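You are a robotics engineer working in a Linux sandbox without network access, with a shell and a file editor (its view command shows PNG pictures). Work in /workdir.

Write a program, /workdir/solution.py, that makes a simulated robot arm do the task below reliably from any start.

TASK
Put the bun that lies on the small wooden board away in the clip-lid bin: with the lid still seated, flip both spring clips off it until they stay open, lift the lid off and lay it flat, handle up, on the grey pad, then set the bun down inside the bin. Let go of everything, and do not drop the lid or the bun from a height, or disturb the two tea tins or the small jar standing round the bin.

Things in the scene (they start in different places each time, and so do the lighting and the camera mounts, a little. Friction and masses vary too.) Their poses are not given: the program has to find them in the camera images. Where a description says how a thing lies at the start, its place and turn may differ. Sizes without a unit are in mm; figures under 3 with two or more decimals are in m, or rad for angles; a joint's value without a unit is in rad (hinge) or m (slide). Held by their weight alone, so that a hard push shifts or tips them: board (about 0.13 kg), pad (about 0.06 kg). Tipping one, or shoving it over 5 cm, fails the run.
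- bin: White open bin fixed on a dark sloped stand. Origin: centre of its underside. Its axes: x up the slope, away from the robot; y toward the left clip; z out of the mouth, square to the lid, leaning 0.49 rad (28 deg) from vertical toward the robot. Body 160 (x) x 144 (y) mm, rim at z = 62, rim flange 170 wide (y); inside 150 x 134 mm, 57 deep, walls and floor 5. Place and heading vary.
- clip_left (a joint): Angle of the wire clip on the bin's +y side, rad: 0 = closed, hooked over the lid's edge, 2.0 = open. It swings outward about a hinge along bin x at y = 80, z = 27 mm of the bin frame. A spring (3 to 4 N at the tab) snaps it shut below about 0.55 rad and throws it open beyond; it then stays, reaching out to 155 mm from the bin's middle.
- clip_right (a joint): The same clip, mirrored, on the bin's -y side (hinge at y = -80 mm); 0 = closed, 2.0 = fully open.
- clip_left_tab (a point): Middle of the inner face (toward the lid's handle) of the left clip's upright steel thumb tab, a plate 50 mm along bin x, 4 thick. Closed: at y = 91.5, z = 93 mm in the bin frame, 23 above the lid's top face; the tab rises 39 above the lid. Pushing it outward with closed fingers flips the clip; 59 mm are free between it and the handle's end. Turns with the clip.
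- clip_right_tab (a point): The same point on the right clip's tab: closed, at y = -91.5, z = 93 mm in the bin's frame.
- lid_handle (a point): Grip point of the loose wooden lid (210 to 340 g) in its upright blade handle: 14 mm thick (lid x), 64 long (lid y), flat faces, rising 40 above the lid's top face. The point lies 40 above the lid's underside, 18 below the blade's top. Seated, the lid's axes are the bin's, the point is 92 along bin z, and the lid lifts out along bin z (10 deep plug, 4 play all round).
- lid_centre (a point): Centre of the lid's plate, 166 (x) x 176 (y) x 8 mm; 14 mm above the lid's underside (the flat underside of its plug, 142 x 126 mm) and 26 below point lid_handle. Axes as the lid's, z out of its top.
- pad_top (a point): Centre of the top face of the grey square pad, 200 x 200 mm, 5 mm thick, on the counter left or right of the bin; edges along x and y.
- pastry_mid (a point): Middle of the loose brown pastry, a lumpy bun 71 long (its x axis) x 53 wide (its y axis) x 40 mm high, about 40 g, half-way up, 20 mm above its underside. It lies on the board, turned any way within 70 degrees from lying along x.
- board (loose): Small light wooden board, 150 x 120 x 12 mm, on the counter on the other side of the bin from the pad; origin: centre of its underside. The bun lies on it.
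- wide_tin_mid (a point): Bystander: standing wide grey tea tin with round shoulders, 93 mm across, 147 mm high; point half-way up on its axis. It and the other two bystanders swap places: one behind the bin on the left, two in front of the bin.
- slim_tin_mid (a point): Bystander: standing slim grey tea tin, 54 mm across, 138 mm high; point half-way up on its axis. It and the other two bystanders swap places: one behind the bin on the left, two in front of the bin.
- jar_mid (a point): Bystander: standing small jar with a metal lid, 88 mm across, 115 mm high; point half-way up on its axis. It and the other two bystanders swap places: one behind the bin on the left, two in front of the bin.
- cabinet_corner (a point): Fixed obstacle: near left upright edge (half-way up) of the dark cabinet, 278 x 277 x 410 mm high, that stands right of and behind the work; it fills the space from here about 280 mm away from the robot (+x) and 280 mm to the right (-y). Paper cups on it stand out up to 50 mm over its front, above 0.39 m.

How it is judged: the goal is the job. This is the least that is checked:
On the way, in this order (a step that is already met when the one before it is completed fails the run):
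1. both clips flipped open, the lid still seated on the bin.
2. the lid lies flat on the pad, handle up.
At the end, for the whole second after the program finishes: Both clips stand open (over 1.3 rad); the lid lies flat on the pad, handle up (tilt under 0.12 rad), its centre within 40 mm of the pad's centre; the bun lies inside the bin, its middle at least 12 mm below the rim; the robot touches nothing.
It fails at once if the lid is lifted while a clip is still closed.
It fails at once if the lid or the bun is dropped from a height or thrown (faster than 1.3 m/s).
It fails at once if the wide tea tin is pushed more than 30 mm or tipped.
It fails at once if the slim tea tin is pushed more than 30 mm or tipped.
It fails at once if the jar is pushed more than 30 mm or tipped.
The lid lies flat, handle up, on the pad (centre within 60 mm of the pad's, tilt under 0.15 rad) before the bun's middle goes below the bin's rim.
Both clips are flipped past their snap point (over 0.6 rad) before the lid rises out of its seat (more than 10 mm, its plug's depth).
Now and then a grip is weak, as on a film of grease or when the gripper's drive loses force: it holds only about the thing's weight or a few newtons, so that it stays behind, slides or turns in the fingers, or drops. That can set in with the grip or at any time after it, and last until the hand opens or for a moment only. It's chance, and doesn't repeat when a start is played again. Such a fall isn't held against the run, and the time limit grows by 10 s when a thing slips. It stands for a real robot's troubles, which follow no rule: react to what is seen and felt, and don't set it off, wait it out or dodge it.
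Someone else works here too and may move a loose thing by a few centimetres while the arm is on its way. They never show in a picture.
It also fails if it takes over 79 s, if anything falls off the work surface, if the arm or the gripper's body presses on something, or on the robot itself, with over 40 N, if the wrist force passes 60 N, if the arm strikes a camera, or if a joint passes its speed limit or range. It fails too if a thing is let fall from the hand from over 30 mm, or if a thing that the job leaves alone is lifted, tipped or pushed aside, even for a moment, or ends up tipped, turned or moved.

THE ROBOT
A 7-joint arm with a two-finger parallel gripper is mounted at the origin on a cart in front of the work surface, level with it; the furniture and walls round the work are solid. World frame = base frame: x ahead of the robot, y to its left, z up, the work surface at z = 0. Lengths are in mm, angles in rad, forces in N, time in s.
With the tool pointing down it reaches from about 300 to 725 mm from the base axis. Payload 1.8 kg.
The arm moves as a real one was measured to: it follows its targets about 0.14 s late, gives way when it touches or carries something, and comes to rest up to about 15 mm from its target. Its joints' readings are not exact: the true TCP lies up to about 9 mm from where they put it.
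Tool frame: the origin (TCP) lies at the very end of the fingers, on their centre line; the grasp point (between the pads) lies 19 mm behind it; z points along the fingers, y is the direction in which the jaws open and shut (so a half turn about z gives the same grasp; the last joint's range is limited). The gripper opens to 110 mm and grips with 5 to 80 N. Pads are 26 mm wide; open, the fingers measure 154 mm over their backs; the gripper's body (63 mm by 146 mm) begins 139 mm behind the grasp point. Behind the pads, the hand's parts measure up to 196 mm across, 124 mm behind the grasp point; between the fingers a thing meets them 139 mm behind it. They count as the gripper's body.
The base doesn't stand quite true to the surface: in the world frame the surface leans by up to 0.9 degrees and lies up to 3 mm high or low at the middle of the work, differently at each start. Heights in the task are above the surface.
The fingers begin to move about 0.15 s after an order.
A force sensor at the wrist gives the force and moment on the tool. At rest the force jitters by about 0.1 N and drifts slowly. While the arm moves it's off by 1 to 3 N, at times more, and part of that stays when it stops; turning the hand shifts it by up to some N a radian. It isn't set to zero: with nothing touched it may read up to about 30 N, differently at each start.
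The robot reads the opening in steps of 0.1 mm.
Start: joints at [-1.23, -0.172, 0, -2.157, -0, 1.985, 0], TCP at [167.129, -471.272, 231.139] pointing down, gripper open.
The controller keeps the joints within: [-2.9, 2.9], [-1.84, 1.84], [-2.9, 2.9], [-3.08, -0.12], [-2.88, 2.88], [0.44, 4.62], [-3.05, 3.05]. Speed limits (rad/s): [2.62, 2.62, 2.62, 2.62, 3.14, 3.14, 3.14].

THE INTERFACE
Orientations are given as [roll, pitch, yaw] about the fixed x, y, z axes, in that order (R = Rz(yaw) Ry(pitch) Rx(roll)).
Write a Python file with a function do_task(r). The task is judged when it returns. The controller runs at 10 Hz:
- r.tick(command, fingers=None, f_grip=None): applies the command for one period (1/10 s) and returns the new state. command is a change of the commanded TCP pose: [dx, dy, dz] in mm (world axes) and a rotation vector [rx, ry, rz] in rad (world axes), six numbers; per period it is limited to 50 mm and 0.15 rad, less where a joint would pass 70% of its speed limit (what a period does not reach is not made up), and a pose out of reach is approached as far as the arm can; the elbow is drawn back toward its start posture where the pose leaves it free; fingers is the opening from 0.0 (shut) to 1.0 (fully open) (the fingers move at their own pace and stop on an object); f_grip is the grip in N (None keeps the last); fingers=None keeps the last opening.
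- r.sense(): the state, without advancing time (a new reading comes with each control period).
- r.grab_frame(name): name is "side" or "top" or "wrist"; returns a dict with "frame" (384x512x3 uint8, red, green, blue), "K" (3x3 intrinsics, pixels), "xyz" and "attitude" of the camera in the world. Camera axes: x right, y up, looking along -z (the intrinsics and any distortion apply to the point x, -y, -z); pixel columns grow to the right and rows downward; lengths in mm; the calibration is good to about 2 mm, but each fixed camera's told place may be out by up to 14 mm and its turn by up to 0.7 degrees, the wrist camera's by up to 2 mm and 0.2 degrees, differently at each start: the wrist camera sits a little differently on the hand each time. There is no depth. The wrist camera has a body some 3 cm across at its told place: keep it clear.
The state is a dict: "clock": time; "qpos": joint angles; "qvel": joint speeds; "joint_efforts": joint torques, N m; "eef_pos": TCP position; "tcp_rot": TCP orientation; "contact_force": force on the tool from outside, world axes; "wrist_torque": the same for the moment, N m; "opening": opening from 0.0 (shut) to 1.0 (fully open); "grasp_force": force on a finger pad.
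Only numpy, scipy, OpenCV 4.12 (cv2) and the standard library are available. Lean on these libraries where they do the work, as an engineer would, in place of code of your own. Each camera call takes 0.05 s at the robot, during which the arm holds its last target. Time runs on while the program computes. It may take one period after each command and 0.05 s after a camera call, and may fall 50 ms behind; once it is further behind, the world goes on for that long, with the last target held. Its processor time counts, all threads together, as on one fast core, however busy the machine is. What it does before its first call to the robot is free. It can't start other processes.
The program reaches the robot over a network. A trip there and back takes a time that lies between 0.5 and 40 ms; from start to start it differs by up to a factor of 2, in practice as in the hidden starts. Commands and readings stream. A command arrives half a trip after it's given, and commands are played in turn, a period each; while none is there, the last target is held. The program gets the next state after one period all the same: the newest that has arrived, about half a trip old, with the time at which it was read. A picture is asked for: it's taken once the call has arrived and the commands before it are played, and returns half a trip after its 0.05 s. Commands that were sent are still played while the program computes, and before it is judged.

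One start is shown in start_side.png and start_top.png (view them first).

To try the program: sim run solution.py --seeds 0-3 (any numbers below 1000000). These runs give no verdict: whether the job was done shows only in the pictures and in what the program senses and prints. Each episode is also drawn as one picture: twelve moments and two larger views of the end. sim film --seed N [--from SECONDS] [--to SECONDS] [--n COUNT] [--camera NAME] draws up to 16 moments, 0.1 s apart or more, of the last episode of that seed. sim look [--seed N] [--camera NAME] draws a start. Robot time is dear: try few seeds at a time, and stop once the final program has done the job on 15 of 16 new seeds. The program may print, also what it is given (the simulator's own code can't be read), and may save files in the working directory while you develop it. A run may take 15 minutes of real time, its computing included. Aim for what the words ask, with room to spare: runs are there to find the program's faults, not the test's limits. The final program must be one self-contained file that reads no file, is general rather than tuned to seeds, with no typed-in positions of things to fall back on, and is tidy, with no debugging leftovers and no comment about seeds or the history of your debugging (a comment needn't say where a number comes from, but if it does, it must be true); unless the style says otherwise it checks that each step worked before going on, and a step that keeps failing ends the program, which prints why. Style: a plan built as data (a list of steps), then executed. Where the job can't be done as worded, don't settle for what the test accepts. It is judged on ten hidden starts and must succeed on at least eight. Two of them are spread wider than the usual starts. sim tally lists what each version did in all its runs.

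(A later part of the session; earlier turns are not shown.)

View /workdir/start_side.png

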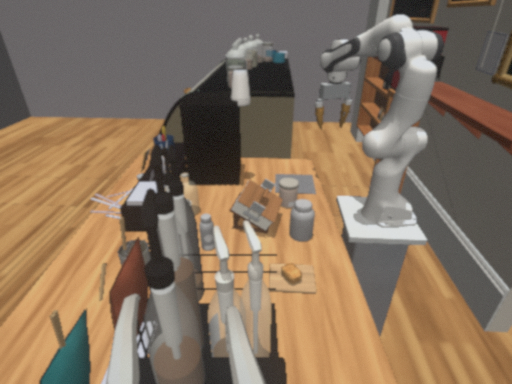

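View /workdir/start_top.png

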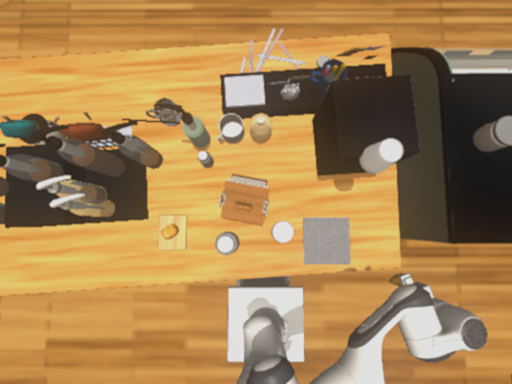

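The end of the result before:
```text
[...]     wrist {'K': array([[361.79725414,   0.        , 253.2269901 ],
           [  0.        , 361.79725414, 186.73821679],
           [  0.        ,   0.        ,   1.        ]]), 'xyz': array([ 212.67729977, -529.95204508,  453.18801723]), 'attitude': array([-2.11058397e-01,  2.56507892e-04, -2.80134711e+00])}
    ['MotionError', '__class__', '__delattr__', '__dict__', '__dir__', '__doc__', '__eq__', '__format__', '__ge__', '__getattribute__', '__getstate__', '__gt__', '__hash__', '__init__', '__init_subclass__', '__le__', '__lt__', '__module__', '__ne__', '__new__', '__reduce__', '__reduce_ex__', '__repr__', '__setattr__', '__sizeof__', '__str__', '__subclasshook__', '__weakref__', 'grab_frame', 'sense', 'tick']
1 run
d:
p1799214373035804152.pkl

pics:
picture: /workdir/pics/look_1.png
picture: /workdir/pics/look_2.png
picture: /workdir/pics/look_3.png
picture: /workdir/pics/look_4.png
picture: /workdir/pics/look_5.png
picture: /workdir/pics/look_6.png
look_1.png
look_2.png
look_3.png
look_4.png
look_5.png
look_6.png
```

```bash
cd /workdir; python3 -c "
import cv2,numpy as np
ims=[cv2.imread(f'pics/look_{i}.png') for i in range(1,7)]
print(ims[0].shape)
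cv2.imwrite('m.png',np.vstack([np.hstack(ims[:3]),np.hstack(ims[3:])]))
import pickle,glob
d=pickle.load(open(glob.glob('d/*.pkl')[0],'rb'))
cv2.imwrite('m2.png',np.hstack([cv2.resize(d['top']['frame'][100:300,130:380,::-1],None,fx=4,fy=4,interpolation=cv2.INTER_CUBIC),cv2.resize(d['wrist']['frame'][...,::-1],(1066,800))]))
"
```

View /workdir/m.png

View /workdir/m2.png

```text
(384, 512, 3)
```

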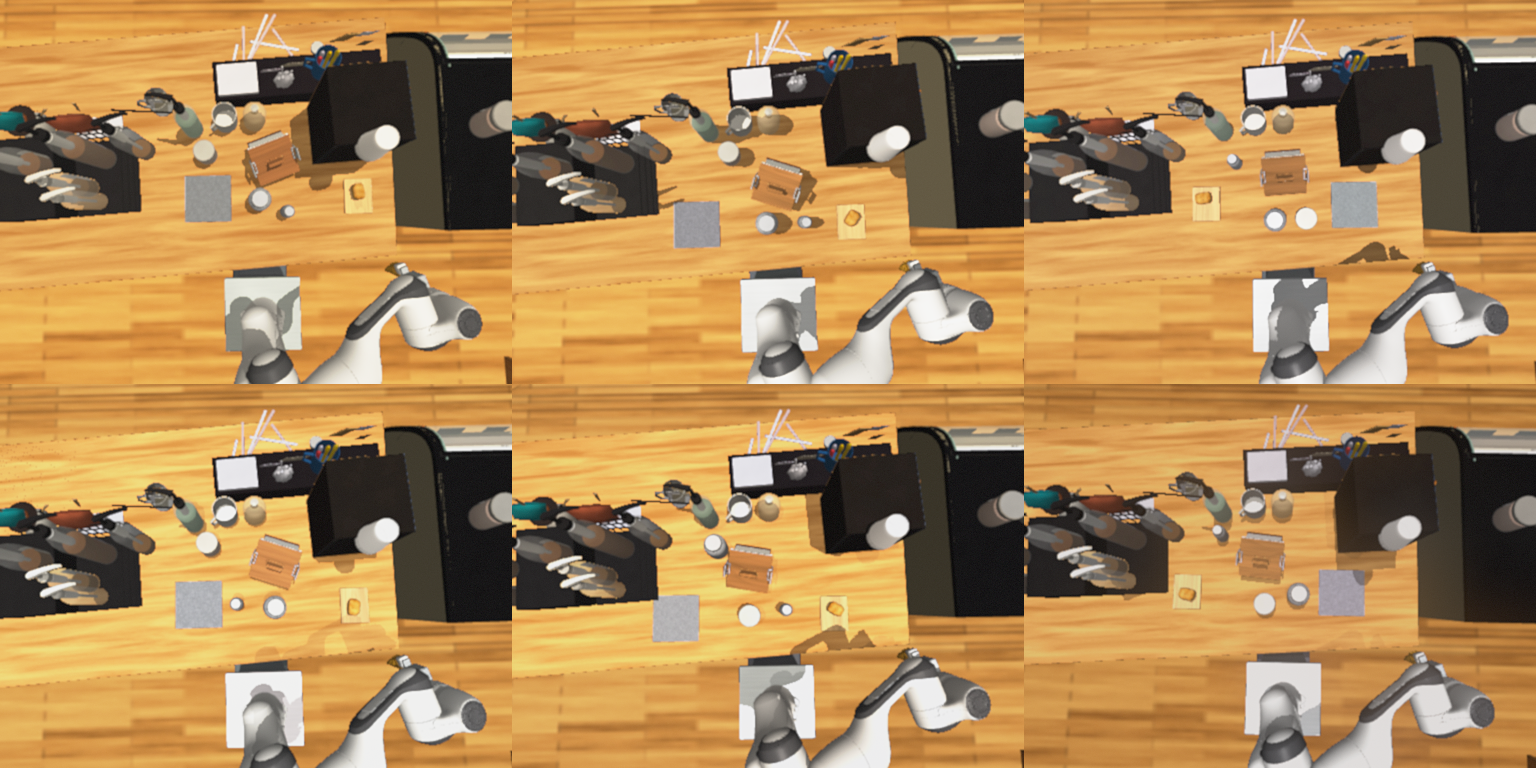

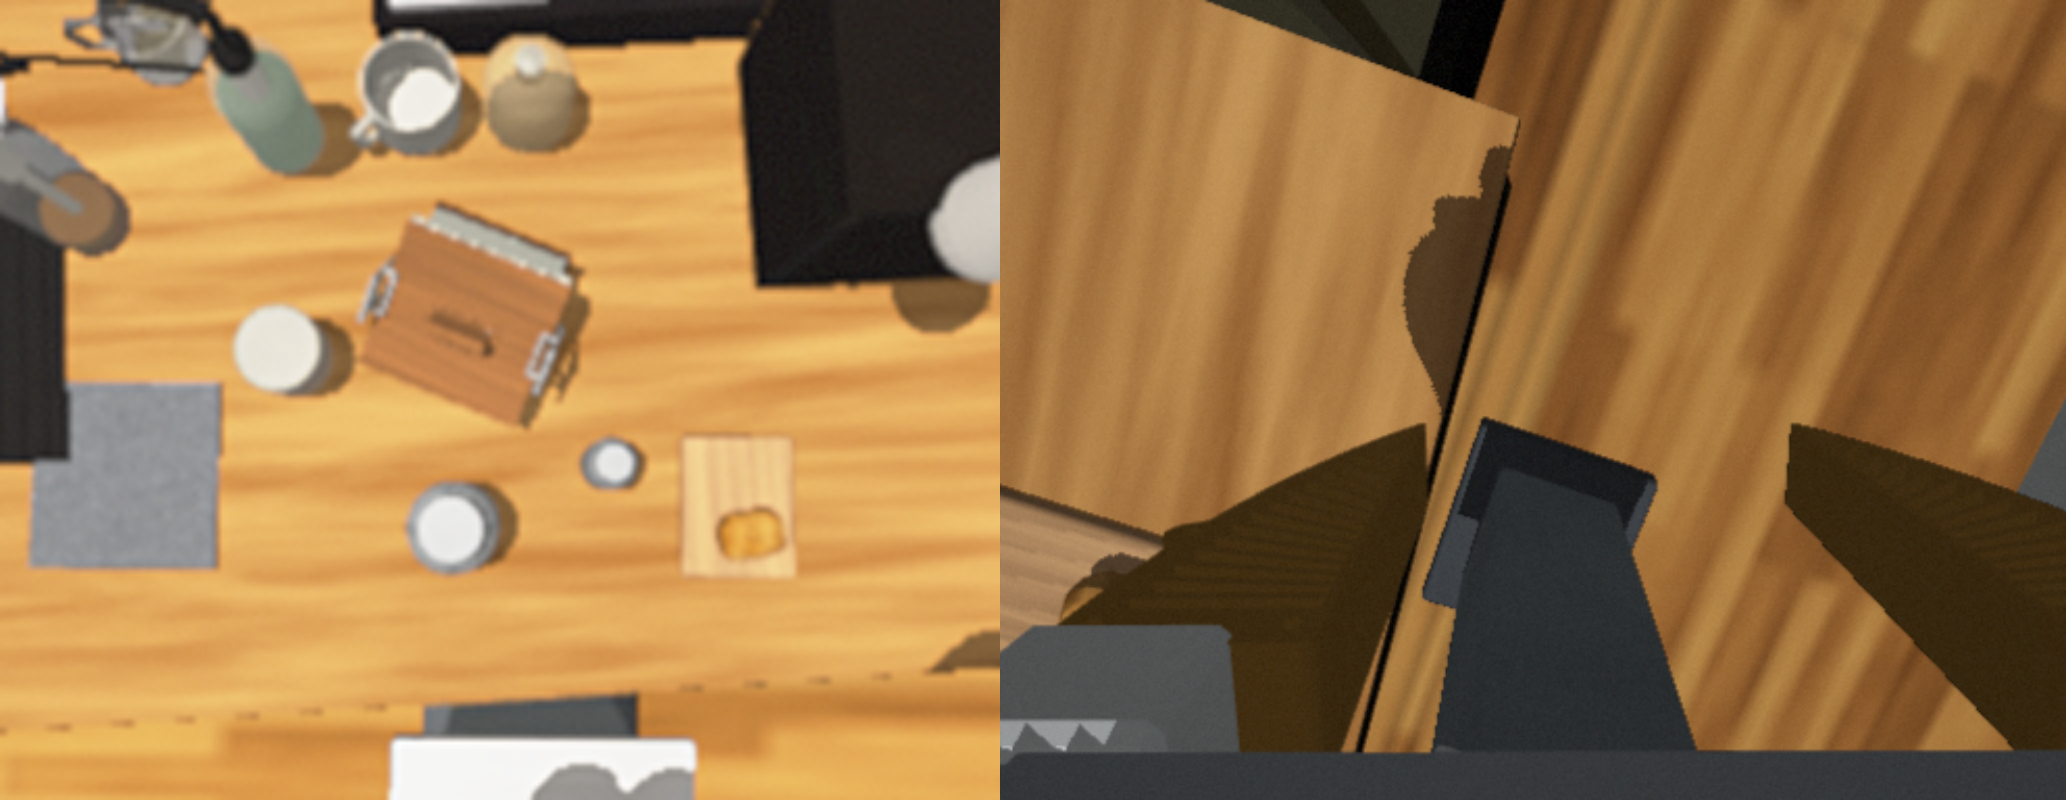

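```bash
cd /workdir; cat > util.py <<'E'
import numpy as np, cv2, pickle, glob
from scipy.spatial.transform import Rotation as Rot
def camR(f): return Rot.from_euler('xyz',f['attitude']).as_matrix()@np.diag([1,-1,-1])
def proj(f,P):
    p=(np.asarray(P,float)-f['xyz'])@camR(f); p=p@f['K'].T
    return p[...,:2]/p[...,2:]
def ortho(f,z,x0=100,x1=900,y0=-650,y1=650,res=1):
    X,Y=np.meshgrid(np.arange(x1,x0,-res),np.arange(y1,y0,-res),indexing='ij')
    uv=proj(f,np.dstack([X,Y,np.full(X.shape,z)])).astype(np.float32)
    im=cv2.remap(f['frame'],uv[...,0],uv[...,1],cv2.INTER_CUBIC)[...,::-1].copy()
    for x in range(x0,x1,100):
        cv2.line(im,(0,int((x1-x)/res)),(im.shape[1],int((x1-x)/res)),(255,0,0),1); cv2.putText(im,str(x),(0,int((x1-x)/res)),0,.5,(255,255,255))
    for y in range(-600,601,100):
        cv2.line(im,(int((y1-y)/res),0),(int((y1-y)/res),2000),(255,0,0),1); cv2.putText(im,str(y),(int((y1-y)/res),15),0,.5,(255,255,255))
    return im
E
python3 -c "
from util import *
d=pickle.load(open(glob.glob('d/*.pkl')[0],'rb'))
cv2.imwrite('m.png',np.vstack([ortho(d['top'],0),cv2.resize(d['side']['frame'][100:330,120:445,::-1],None,fx=4,fy=4,interpolation=cv2.INTER_CUBIC)]))
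"
```

View /workdir/m.png

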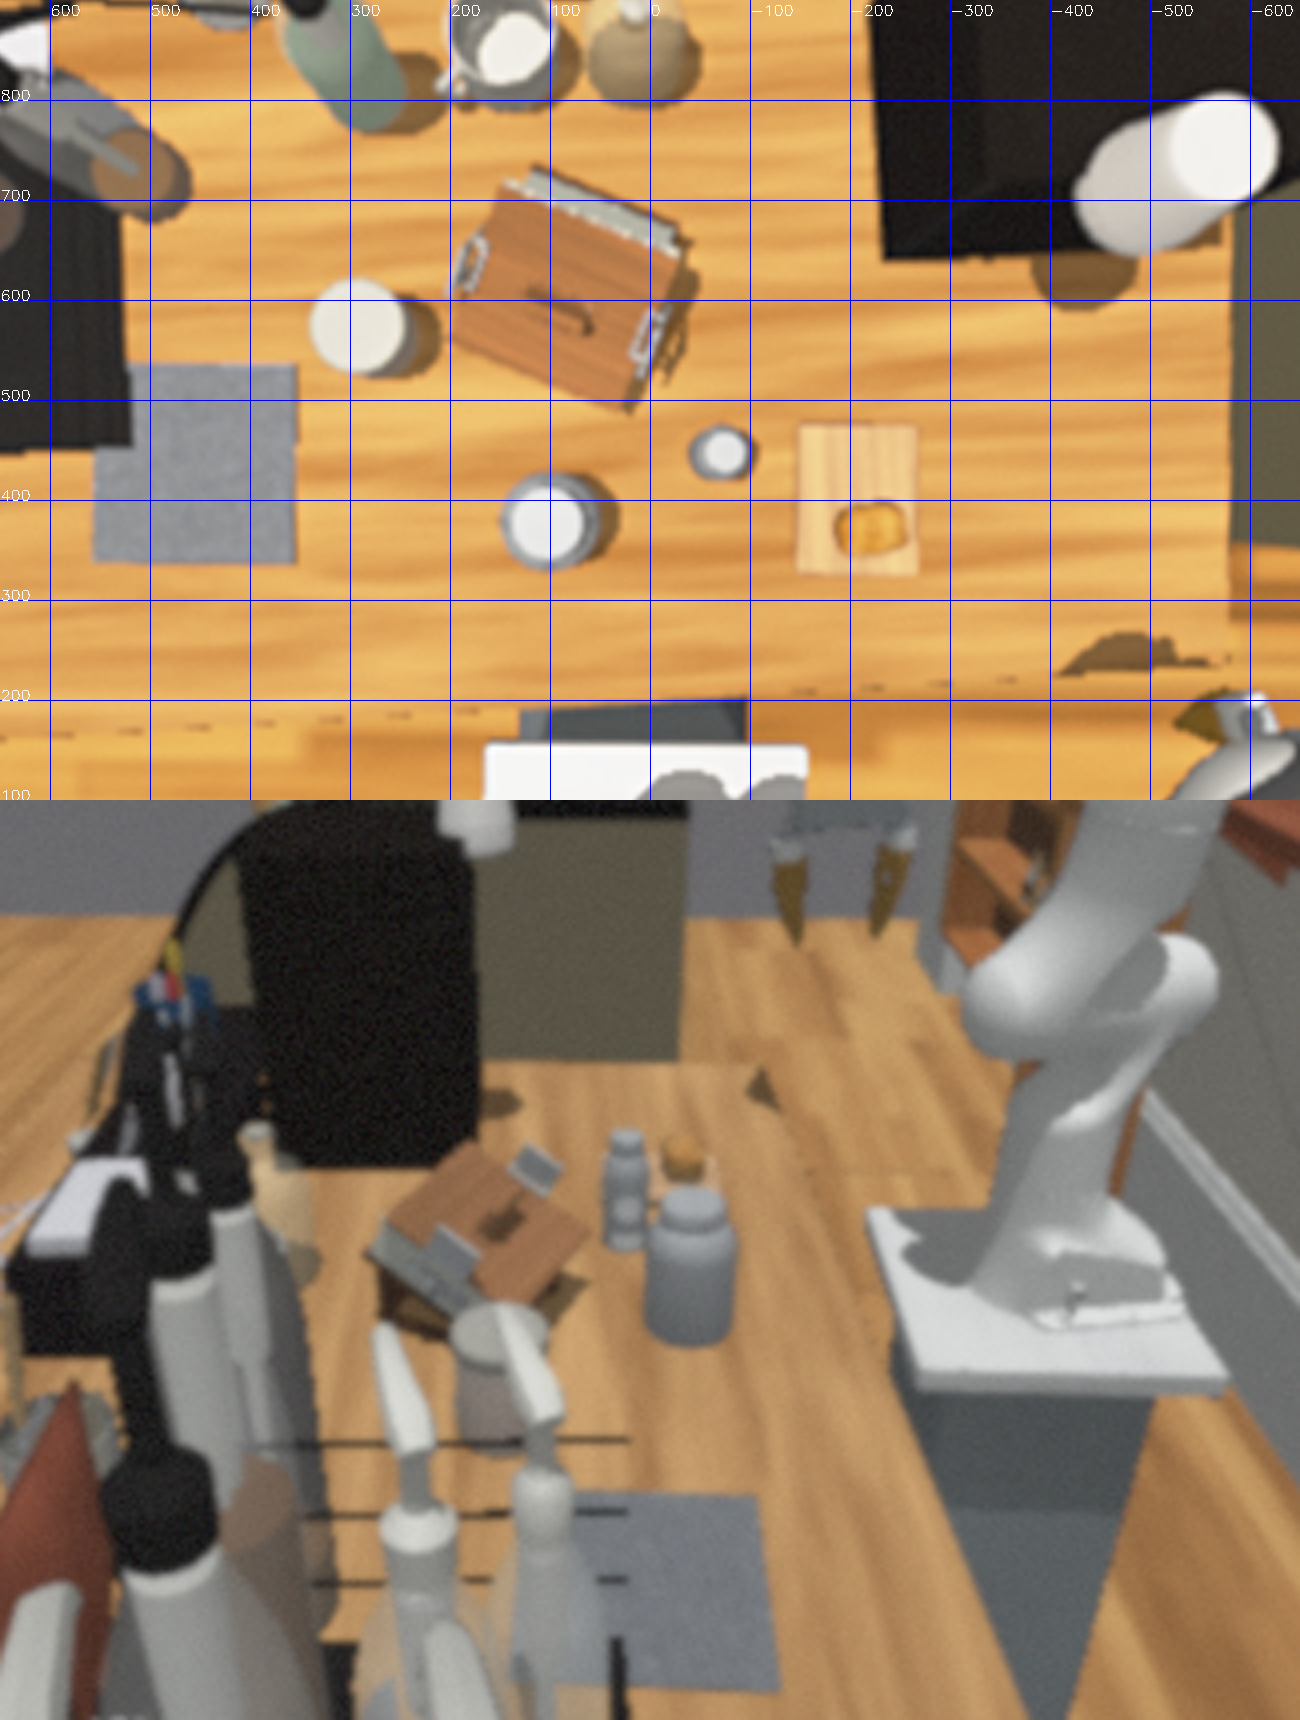

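```bash
cd /workdir; time (for s in $(seq 7 42); do sim look --seed $s --camera top >/dev/null; done); python3 -c "
import cv2,numpy as np
ims=[cv2.imread(f'pics/look_{i}.png')[110:280,120:420] for i in range(7,43)]
cv2.imwrite('m.png',np.vstack([np.hstack(ims[i:i+6]) for i in range(0,36,6)]))"
cat > survey.py <<'E'
import numpy as np, cv2, pickle, time, os
from scipy.spatial.transform import Rotation as Rot
def do_task(r):
    s=r.sense(); log=[]; shots=[]
    cur=[s['eef_pos'].copy(),Rot.from_euler('xyz',s['tcp_rot'])]
    def shot(tag,n='wrist'):
        shots.append((tag,n,r.grab_frame(n),r.sense()))
    def move(p,R,T,fing=None,hold=8):
        p0,R0=cur; p=np.array(p,float); rv=(R*R0.inv()).as_rotvec(); n=int(T*10); last=0
        for i in range(1,n+1+hold):
            t=min(1,i/n); u=t*t*(3-2*t)
            s=r.tick(np.r_[(p-p0)*(u-last),rv*(u-last)],fing); last=u
            log.append((p0+(p-p0)*u,(Rot.from_rotvec(rv*u)*R0).as_quat(),s))
        cur[:]=[p,R]
    down=lambda y:Rot.from_euler('xyz',[np.pi,0,y])
    shot('start','top'); shot('start','side')
    move([350,-300,330],down(-1.57),1.8); shot('a')
    move([400,-150,300],down(-1.57),1.2); shot('b')
    B=Rot.from_euler('z',-0.33)*Rot.from_euler('y',-0.49)
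    c=np.array([590,80,130.])
    T=B*down(-np.pi/2)
    move(c+B.apply([0,60,220]),T,2); shot('c')
    move(c+B.apply([0,60,140]),T,1); shot('d')
    move(c+B.apply([0,0,100]),T,1,0.0,12); shot('e'); shot('e','side'); shot('e','top')
    move(c+B.apply([0,60,100]),T,1,0.0); shot('f')
    move(c+B.apply([0,0,100]),T,1,0.4); shot('g')
    move([430,440,260],down(-1.2),2.2,1.0); shot('h');shot('h','side')
    move([370,-200,260],down(-1.2),3.2,1.0); shot('i')
    move([370,-200,120],down(-1.2),1.2,1.0); shot('j')
    pickle.dump((log,shots),open('/workdir/d/survey.pkl','wb'))
E
sim run survey.py --seeds 0
```

View /workdir/m.png

```text
seed 0: ran (26.52 s)
  peaks (forces smoothed over 0.04 s; joint_speed as a share of its limit): {'wrist_N': 1.02, 'joint_speed': 0.27}
seed 0 drawn, picture: /workdir/pics/film_2_0.png
1 run

real	1m49.624s
user	0m1.061s
sys	0m0.363s
```

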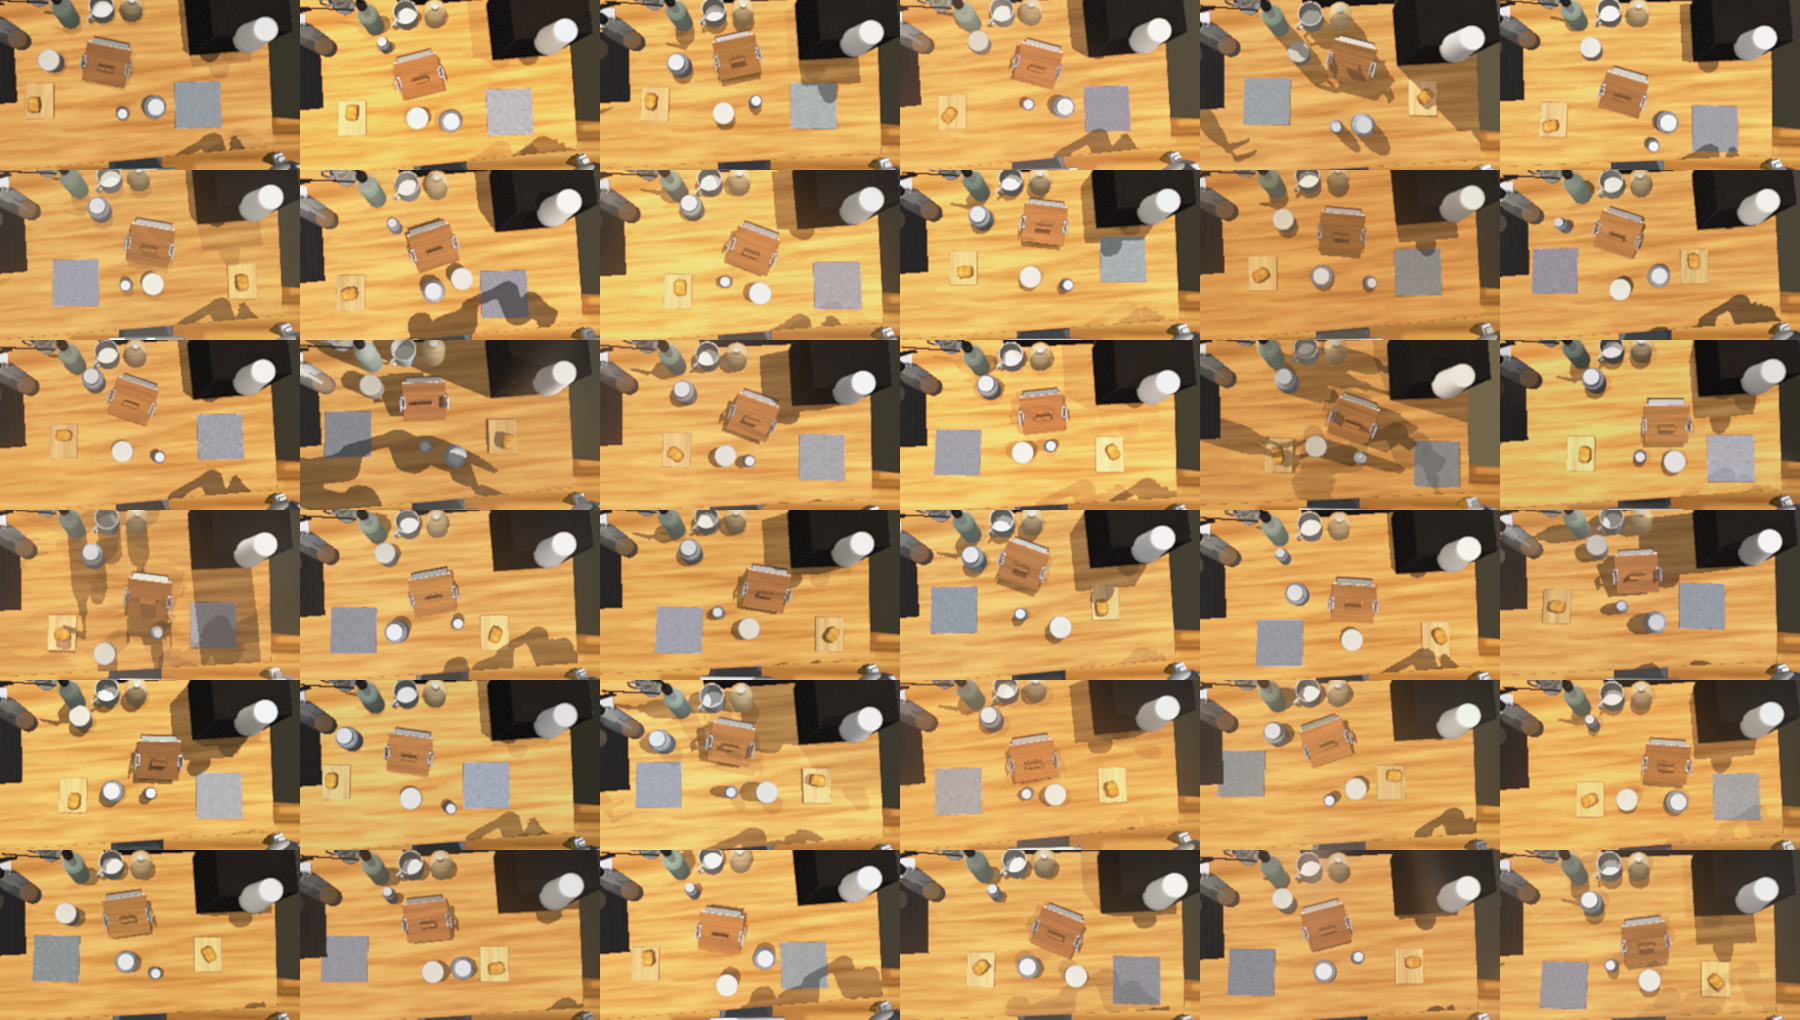

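```bash
cd /workdir; cat > a1.py <<'E'
from util import *
np.set_printoptions(precision=2,suppress=True,linewidth=160)
log,shots=pickle.load(open('d/survey.pkl','rb'))
ims=[]
for tag,n,f,s in shots:
    if n=='wrist':
        R=Rot.from_euler('xyz',s['tcp_rot']).as_matrix()
        print(tag,(f['xyz']-s['eef_pos'])@R,Rot.from_matrix(R.T@camR(f)).as_euler('xyz',degrees=True),s['eef_pos'],s['qpos'],s['contact_force'])
    if tag!='start': ims.append(f['frame'][...,::-1])
print(len(ims))
cv2.imwrite('m.png',np.vstack([np.hstack(ims[i:i+4]) for i in range(0,12,4)]))
for p,q,s in log[::2]:
    print(round(s['clock'],2),p,s['eef_pos']-p,(Rot.from_euler('xyz',s['tcp_rot'])*Rot.from_quat(q).inv()).as_rotvec()*57.3,s['contact_force'],round(s['opening'],3))
E
python3 a1.py
```

View /workdir/m.png

```text
a [  70.85  -23.28 -221.82] [-12.07   0.03  90.03] [ 350.31 -300.52  326.06] [-0.94 -0.33  0.19 -2.06  0.06  1.75  0.79] [ 2.59  4.53 -7.8 ]
b [  70.9   -23.35 -221.96] [-12.04   0.03  90.02] [ 403.14 -148.39  298.62] [-0.61 -0.41  0.21 -2.2   0.1   1.78  1.12] [ 3.09  4.31 -7.84]
c [  70.76  -23.33 -221.91] [-12.09  -0.02  90.03] [506.39 164.73 321.03] [-0.17 -0.53  0.57 -2.35 -0.05  2.26  2.32] [ 3.17  4.46 -7.58]
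d [  70.71  -23.31 -222.  ] [-12.1   -0.02  90.03] [546.47 156.86 254.56] [-0.03 -0.32  0.42 -2.39 -0.29  2.44  2.48] [ 2.94  3.85 -7.41]
e [  70.7   -23.26 -221.87] [-12.11  -0.01  90.05] [546.7   95.3  216.41] [ 0.04 -0.32  0.23 -2.51 -0.37  2.57  2.46] [ 3.27  4.22 -7.55]
f [  70.7   -23.32 -221.86] [-12.11  -0.01  90.03] [560.89 150.76 215.32] [ 0.12 -0.22  0.25 -2.41 -0.44  2.53  2.59] [ 2.76  4.11 -7.21]
g [  70.72  -23.31 -221.9 ] [-12.11  -0.01  90.03] [551.26  94.95 212.21] [ 0.14 -0.29  0.14 -2.49 -0.44  2.56  2.52] [ 3.08  4.16 -7.29]
h [  70.75  -23.3  -221.92] [-12.11  -0.02  90.03] [433.55 434.88 255.23] [ 0.64  0.16  0.17 -1.69 -0.05  1.86  2.03] [ 2.34  4.45 -7.68]
i [  70.68  -23.33 -221.88] [-12.12  -0.02  90.03] [ 364.88 -196.81  257.3 ] [-0.12 -0.48 -0.32 -2.35 -0.16  1.89  0.85] [ 2.42  4.7  -7.66]
j [  70.72  -23.31 -221.83] [-12.12  -0.01  90.03] [ 368.77 -199.22  120.52] [-0.31 -0.29 -0.18 -2.57 -0.08  2.28  0.78] [ 2.28  4.72 -7.58]
13
0.24 [ 168.73 -469.64  232.14] [-1.63 -1.53 -0.88] [-0.   -0.    0.17] [ 2.4   4.51 -7.66] 1.0
0.44 [ 180.65 -458.49  238.58] [-11.72 -12.02  -7.32] [-0.01  0.04  1.51] [ 1.61  4.04 -7.24] 1.0
0.64 [ 201.6  -438.88  249.89] [-20.42 -23.55 -16.95] [0.21 0.34 2.58] [ 1.38  5.2  -7.94] 1.0
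0.84 [ 228.57 -413.64  264.45] [-23.75 -29.56 -20.28] [0.27 0.68 3.3 ] [ 1.91  3.39 -7.94] 1.0
1.04 [ 258.55 -385.58  280.63] [-24.41 -30.64 -19.62] [0.12 0.66 3.68] [ 2.82  5.17 -6.88] 1.0
1.24 [ 288.53 -357.52  296.82] [-24.78 -28.23 -20.12] [-0.08  0.63  3.73] [ 1.53  5.49 -8.03] 1.0
1.44 [ 315.5  -332.28  311.38] [-23.1  -24.37 -19.42] [-0.26  0.63  3.48] [ 2.69  3.29 -8.06] 1.0
1.64 [ 336.45 -312.68  322.69] [-18.26 -19.6  -16.49] [-0.43  0.6   2.96] [ 3.4   4.88 -5.66] 1.0
1.84 [ 348.37 -301.53  329.12] [-11.04 -12.79 -12.05] [-0.59  0.56  2.17] [ 3.32  4.84 -7.77] 1.0
2.04 [ 350. -300.  330.] [-3.04 -4.78 -6.63] [-0.73  0.47  1.27] [ 3.44  4.95 -7.68] 1.0
2.24 [ 350. -300.  330.] [-1.09 -2.68 -5.52] [-0.68  0.35  0.99] [ 2.64  4.42 -7.73] 1.0
2.44 [ 350. -300.  330.] [-1.27 -2.61 -4.92] [-0.49  0.12  0.86] [ 2.43  4.66 -8.01] 1.0
2.64 [ 350. -300.  330.] [-0.56 -1.64 -4.37] [-0.31 -0.11  0.81] [ 2.7   4.44 -8.02] 1.0
2.92 [ 350.98 -297.05  329.41] [-0.36 -3.04 -3.2 ] [-0.11 -0.37  0.78] [ 3.02  4.15 -7.86] 1.0
3.12 [ 357.81 -276.56  325.31] [ -4.39 -19.07   0.85] [ 0.03 -0.34  0.72] [ 2.3   4.02 -7.94] 1.0
3.33 [ 368.81 -243.58  318.72] [ -5.09 -34.51   4.05] [0.29 0.05 0.75] [ 3.66  2.27 -7.79] 1.0
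3.52 [ 381.19 -206.42  311.28] [ -5.82 -38.22   3.72] [0.51 0.97 0.92] [ 3.66  3.98 -8.82] 1.0
3.73 [ 392.19 -173.44  304.69] [ -4.72 -31.67   3.8 ] [0.43 1.24 1.05] [ 1.57  4.49 -7.48] 1.0
3.92 [ 399.02 -152.95  300.59] [ -2.46 -19.85   2.12] [0.15 1.26 1.11] [ 2.48  5.45 -8.36] 1.0
4.12 [ 400. -150.  300.] [ 1.05 -5.49 -1.28] [-0.05  1.28  1.12] [ 2.84  4.22 -8.05] 1.0
4.33 [ 400. -150.  300.] [ 2.15 -2.03 -2.35] [0.08 1.17 1.02] [ 2.63  4.51 -8.05] 1.0
4.53 [ 400. -150.  300.] [ 2.06 -2.02 -1.82] [0.46 0.9  0.86] [ 2.77  4.64 -7.8 ] 1.0
4.72 [ 400. -150.  300.] [ 2.58 -0.3  -1.49] [0.79 0.68 0.78] [ 2.85  4.41 -7.69] 1.0
5.01 [ 400.81 -147.68  300.17] [ 2.53 -0.03 -1.52] [1.21 0.65 0.85] [ 2.77  4.13 -7.78] 1.0
5.21 [ 406.77 -130.54  301.46] [ -0.47 -13.7   -3.11] [1.44 1.8  1.48] [ 2.65  2.85 -8.16] 1.0
5.41 [417.42 -99.95 303.77] [ -2.96 -30.06  -5.14] [1.19 3.31 2.23] [ 1.94  4.54 -9.11] 1.0
5.61 [431.41 -59.75 306.79] [ -4.58 -39.64  -5.15] [0.78 4.32 2.86] [ 2.94  4.34 -7.25] 1.0
5.81 [447.41 -13.79 310.25] [ -5.47 -41.7   -4.38] [0.6  4.71 3.26] [ 3.83  3.37 -6.69] 1.0
6.01 [464.08  34.1  313.86] [ -6.6  -41.34  -4.21] [0.35 4.76 3.37] [ 3.17  5.17 -6.19] 1.0
6.21 [480.08  80.06 317.32] [ -7.22 -38.3   -4.48] [0.19 4.49 3.23] [ 1.37  3.49 -6.73] 1.0
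6.41 [494.07 120.26 320.35] [ -7.5  -28.96  -5.16] [0.91 3.97 2.92] [ 2.7   4.75 -7.76] 1.0
6.61 [504.72 150.85 322.65] [ -9.33 -22.45  -5.89] [0.77 3.04 2.26] [ 2.4   4.5  -7.62] 1.0
6.81 [510.68 167.99 323.94] [-10.47 -16.46  -5.48] [-0.02  1.65  1.28] [ 3.19  3.83 -7.83] 1.0
7.01 [511.49 170.31 324.11] [-8.13 -6.96 -3.  ] [-0.53  0.34  0.42] [ 2.62  4.26 -6.95] 1.0
7.21 [511.49 170.31 324.11] [-6.07 -5.21 -2.71] [-0.67  0.12  0.17] [ 2.77  4.49 -7.35] 1.0
7.41 [511.49 170.31 324.11] [-5.16 -6.31 -2.92] [-0.6   0.2   0.12] [ 2.77  4.18 -7.31] 1.0
7.61 [511.49 170.31 324.11] [-5.07 -6.09 -3.07] [-0.52  0.23  0.15] [ 3.08  4.26 -7.64] 1.0
7.89 [512.49 169.97 322.14] [-6.18 -4.82 -1.39] [-0.38  0.27  0.23] [ 3.25  4.45 -7.25] 1.0
8.09 [519.19 167.68 308.87] [-10.74  -3.22  10.33] [-0.47  0.19  0.19] [ 2.42  4.67 -6.67] 1.0
8.29 [529.3  164.21 288.82] [-11.87  -1.07  21.33] [-0.45  0.02  0.18] [ 3.6   4.49 -7.19] 1.0
8.49 [539.42 160.75 268.77] [-10.31  -1.3   20.53] [-0.39  0.15  0.17] [ 2.59  4.55 -6.61] 1.0
8.69 [546.11 158.45 255.5 ] [-7.1  -2.42 11.85] [-0.31  0.43  0.18] [ 2.9   3.8  -7.84] 1.0
8.89 [547.11 158.11 253.53] [-2.34 -3.22  0.35] [-0.17  0.74  0.21] [ 2.98  3.62 -7.91] 1.0
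9.09 [547.11 158.11 253.53] [-1.51 -2.69 -2.09] [-0.09  0.8   0.27] [ 2.47  3.84 -7.3 ] 1.0
9.29 [547.11 158.11 253.53] [-1.28 -1.52 -0.22] [-0.04  0.55  0.37] [ 3.15  4.16 -7.66] 1.0
9.49 [547.11 158.11 253.53] [-0.88 -1.31  1.03] [0.   0.37 0.4 ] [ 2.77  4.14 -7.48] 1.0
9.78 [547.06 156.35 252.54] [-0.58  0.62  1.73] [0.08 0.36 0.44] [ 2.84  4.18 -7.4 ] 1.0
9.97 [546.76 144.53 245.9 ] [-0.47  9.08  6.78] [-0.    0.5   0.35] [ 1.81  5.11 -7.31] 0.708
10.18 [546.29 126.68 235.88] [ 0.65 14.45  9.78] [ 0.1   0.54 -0.18] [ 2.71  5.56 -7.08] 0.054
10.38 [545.83 108.83 225.86] [ 1.79 13.89  7.99] [ 0.34  0.48 -0.93] [ 3.03  3.78 -7.9 ] 0.004
10.57 [545.52  97.01 219.22] [1.82 8.33 3.43] [ 0.44  0.57 -1.14] [ 2.9   3.57 -6.95] 0.004
10.78 [545.48  95.25 218.23] [ 1.24 -0.44 -2.13] [ 0.45  0.64 -1.21] [ 2.45  3.33 -7.38] 0.004
10.97 [545.48  95.25 218.23] [ 0.81 -1.1  -3.1 ] [ 0.44  0.66 -1.08] [ 3.15  3.97 -7.3 ] 0.004
11.18 [545.48  95.25 218.23] [ 0.69  0.28 -2.84] [ 0.43  0.64 -0.85] [ 2.57  4.24 -7.7 ] 0.004
11.38 [545.48  95.25 218.23] [ 0.85  0.17 -2.55] [ 0.4   0.61 -0.75] [ 2.8   3.9  -7.73] 0.004
11.57 [545.48  95.25 218.23] [ 1.    0.01 -2.28] [ 0.38  0.59 -0.66] [ 2.87  4.21 -7.48] 0.004
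11.78 [545.48  95.25 218.23] [ 1.12  0.04 -2.04] [ 0.36  0.57 -0.56] [ 3.08  4.2  -7.34] 0.004
12.22 [546.02  96.84 218.23] [ 0.7  -1.47 -1.74] [ 0.35  0.54 -0.44] [ 2.94  4.27 -7.58] 0.004
12.42 [549.68 107.51 218.23] [ -3.19 -10.23  -1.62] [ 0.22  0.52 -0.12] [ 2.43  4.58 -7.66] 0.004
12.62 [555.2  123.63 218.23] [ -9.29 -18.41  -1.63] [0.15 0.32 0.29] [ 2.4   4.04 -6.86] 0.004
12.82 [560.72 139.75 218.23] [-11.   -17.93  -1.19] [ 0.3  -0.07  0.55] [ 2.27  3.7  -7.88] 0.004
13.02 [564.37 150.42 218.23] [ -9.17 -11.98  -1.59] [ 0.39 -0.05  0.65] [ 3.52  3.41 -7.77] 0.004
13.22 [564.92 152.01 218.23] [-5.27 -3.42 -2.57] [0.49 0.1  0.69] [ 2.9   4.32 -7.07] 0.004
13.42 [564.92 152.01 218.23] [-3.82 -1.   -3.33] [0.47 0.2  0.69] [ 2.87  4.4  -7.38] 0.004
13.62 [564.92 152.01 218.23] [-3.89 -1.05 -3.22] [0.42 0.2  0.68] [ 2.74  4.34 -7.43] 0.004
13.82 [564.92 152.01 218.23] [-3.96 -1.21 -3.05] [0.42 0.19 0.68] [ 2.96  4.07 -7.44] 0.004
14.09 [564.37 150.42 218.23] [-3.54  0.34 -2.87] [0.43 0.19 0.68] [ 2.7   4.3  -7.46] 0.004
14.29 [560.72 139.75 218.23] [ 0.64  9.06 -2.71] [0.52 0.21 0.48] [ 2.93  4.97 -7.25] 0.287
14.49 [555.2  123.63 218.23] [ 7.87 16.19 -3.21] [ 0.74  0.33 -0.42] [ 3.03  5.1  -6.87] 0.398
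14.69 [549.68 107.51 218.23] [12.   15.88 -7.45] [ 0.45  0.91 -0.92] [ 3.24  4.29 -7.65] 0.4
14.89 [546.02  96.84 218.23] [11.67  9.77 -8.12] [ 0.17  0.97 -0.98] [ 2.66  3.32 -8.02] 0.4
15.09 [545.48  95.25 218.23] [ 7.75  1.15 -6.64] [-0.    0.8  -0.98] [ 2.39  4.38 -7.27] 0.4
15.29 [545.48  95.25 218.23] [ 5.83 -0.41 -5.93] [-0.03  0.69 -0.96] [ 2.83  4.56 -7.46] 0.4
15.49 [545.48  95.25 218.23] [ 5.75 -0.32 -6.04] [-0.02  0.68 -0.94] [ 3.03  4.2  -7.61] 0.4
15.69 [545.48  95.25 218.23] [ 5.77 -0.3  -6.04] [-0.02  0.67 -0.94] [ 2.93  4.14 -7.57] 0.4
15.97 [544.78  97.32 218.48] [ 6.48 -2.37 -6.28] [-0.03  0.5  -1.16] [ 2.93  4.46 -7.5 ] 0.4
16.18 [539.62 112.73 220.35] [ 11.15 -15.06  -8.16] [-0.21 -0.7  -2.22] [ 3.03  3.54 -7.32] 0.692
16.38 [530.29 140.58 223.72] [ 13.52 -26.6  -12.84] [-0.02 -1.93 -3.27] [ 2.31  2.34 -8.15] 0.994
16.57 [517.84 177.75 228.23] [ 13.48 -35.71 -13.54] [-0.03 -2.71 -4.28] [ 2.28  3.59 -8.02] 0.999
16.77 [503.31 221.13 233.48] [ 11.71 -42.81  -8.56] [-0.09 -3.64 -4.99] [ 1.6   4.51 -6.79] 1.0
16.98 [487.74 267.63 239.12] [  9.31 -47.71  -4.31] [-0.11 -4.35 -5.36] [ 1.74  4.16 -7.31] 1.0
17.18 [472.17 314.12 244.75] [  8.83 -48.97  -4.11] [-0.13 -4.53 -5.41] [ 2.48  4.73 -6.57] 1.0
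17.38 [457.63 357.5  250.01] [  8.78 -46.82  -5.04] [-0.18 -4.34 -5.15] [ 2.31  4.1  -9.37] 1.0
17.57 [445.18 394.67 254.51] [  7.96 -41.53  -5.37] [-0.24 -3.92 -4.57] [ 1.85  6.32 -9.14] 1.0
17.77 [435.86 422.52 257.88] [  6.4  -33.23  -5.32] [-0.31 -3.25 -3.67] [ 1.89  5.28 -8.34] 1.0
17.98 [430.69 437.93 259.75] [  4.42 -21.69  -5.17] [-0.36 -2.31 -2.46] [ 1.63  6.1  -6.92] 1.0
18.18 [430. 440. 260.] [ 2.27 -8.17 -4.96] [-0.37 -1.28 -1.13] [ 2.16  4.7  -8.34] 1.0
18.38 [430. 440. 260.] [ 2.93 -4.73 -5.12] [-0.37 -0.98 -0.78] [ 2.46  4.79 -7.44] 1.0
18.57 [430. 440. 260.] [ 3.71 -5.42 -4.66] [-0.37 -0.93 -0.76] [ 2.27  4.51 -7.35] 1.0
18.77 [430. 440. 260.] [ 3.69 -5.29 -4.67] [-0.37 -0.92 -0.75] [ 2.23  4.49 -7.58] 1.0
19.13 [429.83 438.16 260.  ] [ 3.73 -3.27 -4.82] [-0.39 -0.92 -0.74] [ 2.45  4.47 -7.67] 1.0
19.33 [428.52 424.18 260.  ] [ 6.06  9.13 -5.04] [-0.4  -0.81 -0.7 ] [ 1.57  4.62 -8.55] 1.0
19.53 [426.06 398.01 260.  ] [12.83 26.44 -6.02] [-0.5  -0.51 -0.61] [ 2.04  5.21 -7.8 ] 1.0
19.73 [422.64 361.52 260.  ] [15.78 37.48 -6.6 ] [-1.08 -0.03 -0.51] [ 1.63  5.39 -7.65] 1.0
19.93 [418.43 316.6  260.  ] [16.15 44.46 -4.04] [-1.46  0.19 -0.42] [ 2.06  4.72 -7.69] 1.0
20.13 [413.6  265.12 260.  ] [17.34 47.58 -2.11] [-1.62  0.33 -0.44] [ 3.53  3.5  -7.98] 1.0
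20.33 [408.34 208.95 260.  ] [16.8  50.05 -1.63] [-1.42  0.78 -0.58] [ 2.7   4.3  -8.27] 1.0
20.53 [402.81 149.96 260.  ] [14.55 54.02 -1.43] [-0.6   1.39 -0.79] [ 1.8   4.47 -7.39] 1.0
20.73 [397.19  90.04 260.  ] [15.04 54.35 -1.43] [-0.19  1.28 -0.88] [  0.62   4.75 -10.06] 1.0
20.93 [391.66  31.05 260.  ] [15.81 52.37 -1.94] [ 0.02  0.92 -0.88] [ 1.64  3.5  -8.26] 1.0
21.13 [386.4  -25.12 260.  ] [14.51 48.88 -2.28] [ 0.16  0.77 -0.86] [ 2.76  6.32 -7.14] 1.0
21.33 [381.57 -76.6  260.  ] [13.01 44.54 -2.36] [ 0.31  0.59 -0.83] [ 3.56  4.77 -7.63] 1.0
21.53 [ 377.36 -121.52  260.  ] [10.3  39.49 -3.66] [ 0.47  0.53 -0.79] [ 0.75  5.11 -6.82] 1.0
21.73 [ 373.94 -158.01  260.  ] [ 3.45 35.23 -6.33] [ 0.78  0.66 -0.69] [ 2.56  4.75 -7.66] 1.0
21.93 [ 371.48 -184.18  260.  ] [-0.85 30.25 -4.28] [ 1.12  0.03 -0.6 ] [ 2.55  4.58 -5.69] 1.0
22.13 [ 370.17 -198.16  260.  ] [-3.27 20.69 -1.84] [ 0.97 -0.44 -0.52] [ 2.15  4.06 -7.43] 1.0
22.33 [ 370. -200.  260.] [-4.67  7.4  -2.57] [ 0.51 -0.29 -0.47] [ 3.03  4.74 -7.39] 1.0
22.53 [ 370. -200.  260.] [-5.1   2.96 -3.39] [-0.1   0.07 -0.35] [ 2.47  4.76 -7.72] 1.0
22.73 [ 370. -200.  260.] [-4.78  3.72 -3.2 ] [-0.26  0.18 -0.28] [ 2.17  4.98 -7.57] 1.0
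22.93 [ 370. -200.  260.] [-4.96  3.5  -2.85] [-0.31  0.2  -0.28] [ 2.2   5.1  -7.74] 1.0
23.22 [ 370.   -200.    257.25] [-5.19  2.92  0.  ] [-0.37  0.25 -0.3 ] [ 2.17  4.85 -7.7 ] 1.0
23.42 [ 370.   -200.    238.12] [-3.26  1.9  17.17] [-0.43  0.16 -0.31] [ 2.15  5.06 -6.68] 1.0
23.62 [ 370.   -200.    207.34] [ 0.28  0.03 31.1 ] [-0.56  0.01 -0.29] [ 2.96  4.76 -6.69] 1.0
23.82 [ 370.   -200.    172.66] [ 1.   -0.2  32.63] [-0.56  0.15 -0.27] [ 4.18  4.3  -7.42] 1.0
24.02 [ 370.   -200.    141.88] [ 0.38  0.33 27.51] [-0.51  0.28 -0.25] [ 1.62  5.61 -8.44] 1.0
24.22 [ 370.   -200.    122.75] [-0.59  0.9  16.72] [-0.45  0.41 -0.25] [ 2.84  5.01 -7.3 ] 1.0
24.42 [ 370. -200.  120.] [-1.62  1.18  2.11] [-0.38  0.67 -0.26] [ 2.24  4.51 -7.93] 1.0
24.62 [ 370. -200.  120.] [-1.54  0.98 -0.44] [-0.37  0.74 -0.27] [ 2.38  5.06 -7.63] 1.0
24.82 [ 370. -200.  120.] [-1.38  0.83 -0.05] [-0.39  0.69 -0.28] [ 1.91  4.8  -7.75] 1.0
25.02 [ 370. -200.  120.] [-1.3   0.79  0.27] [-0.4   0.66 -0.28] [ 2.1   4.88 -7.52] 1.0
```

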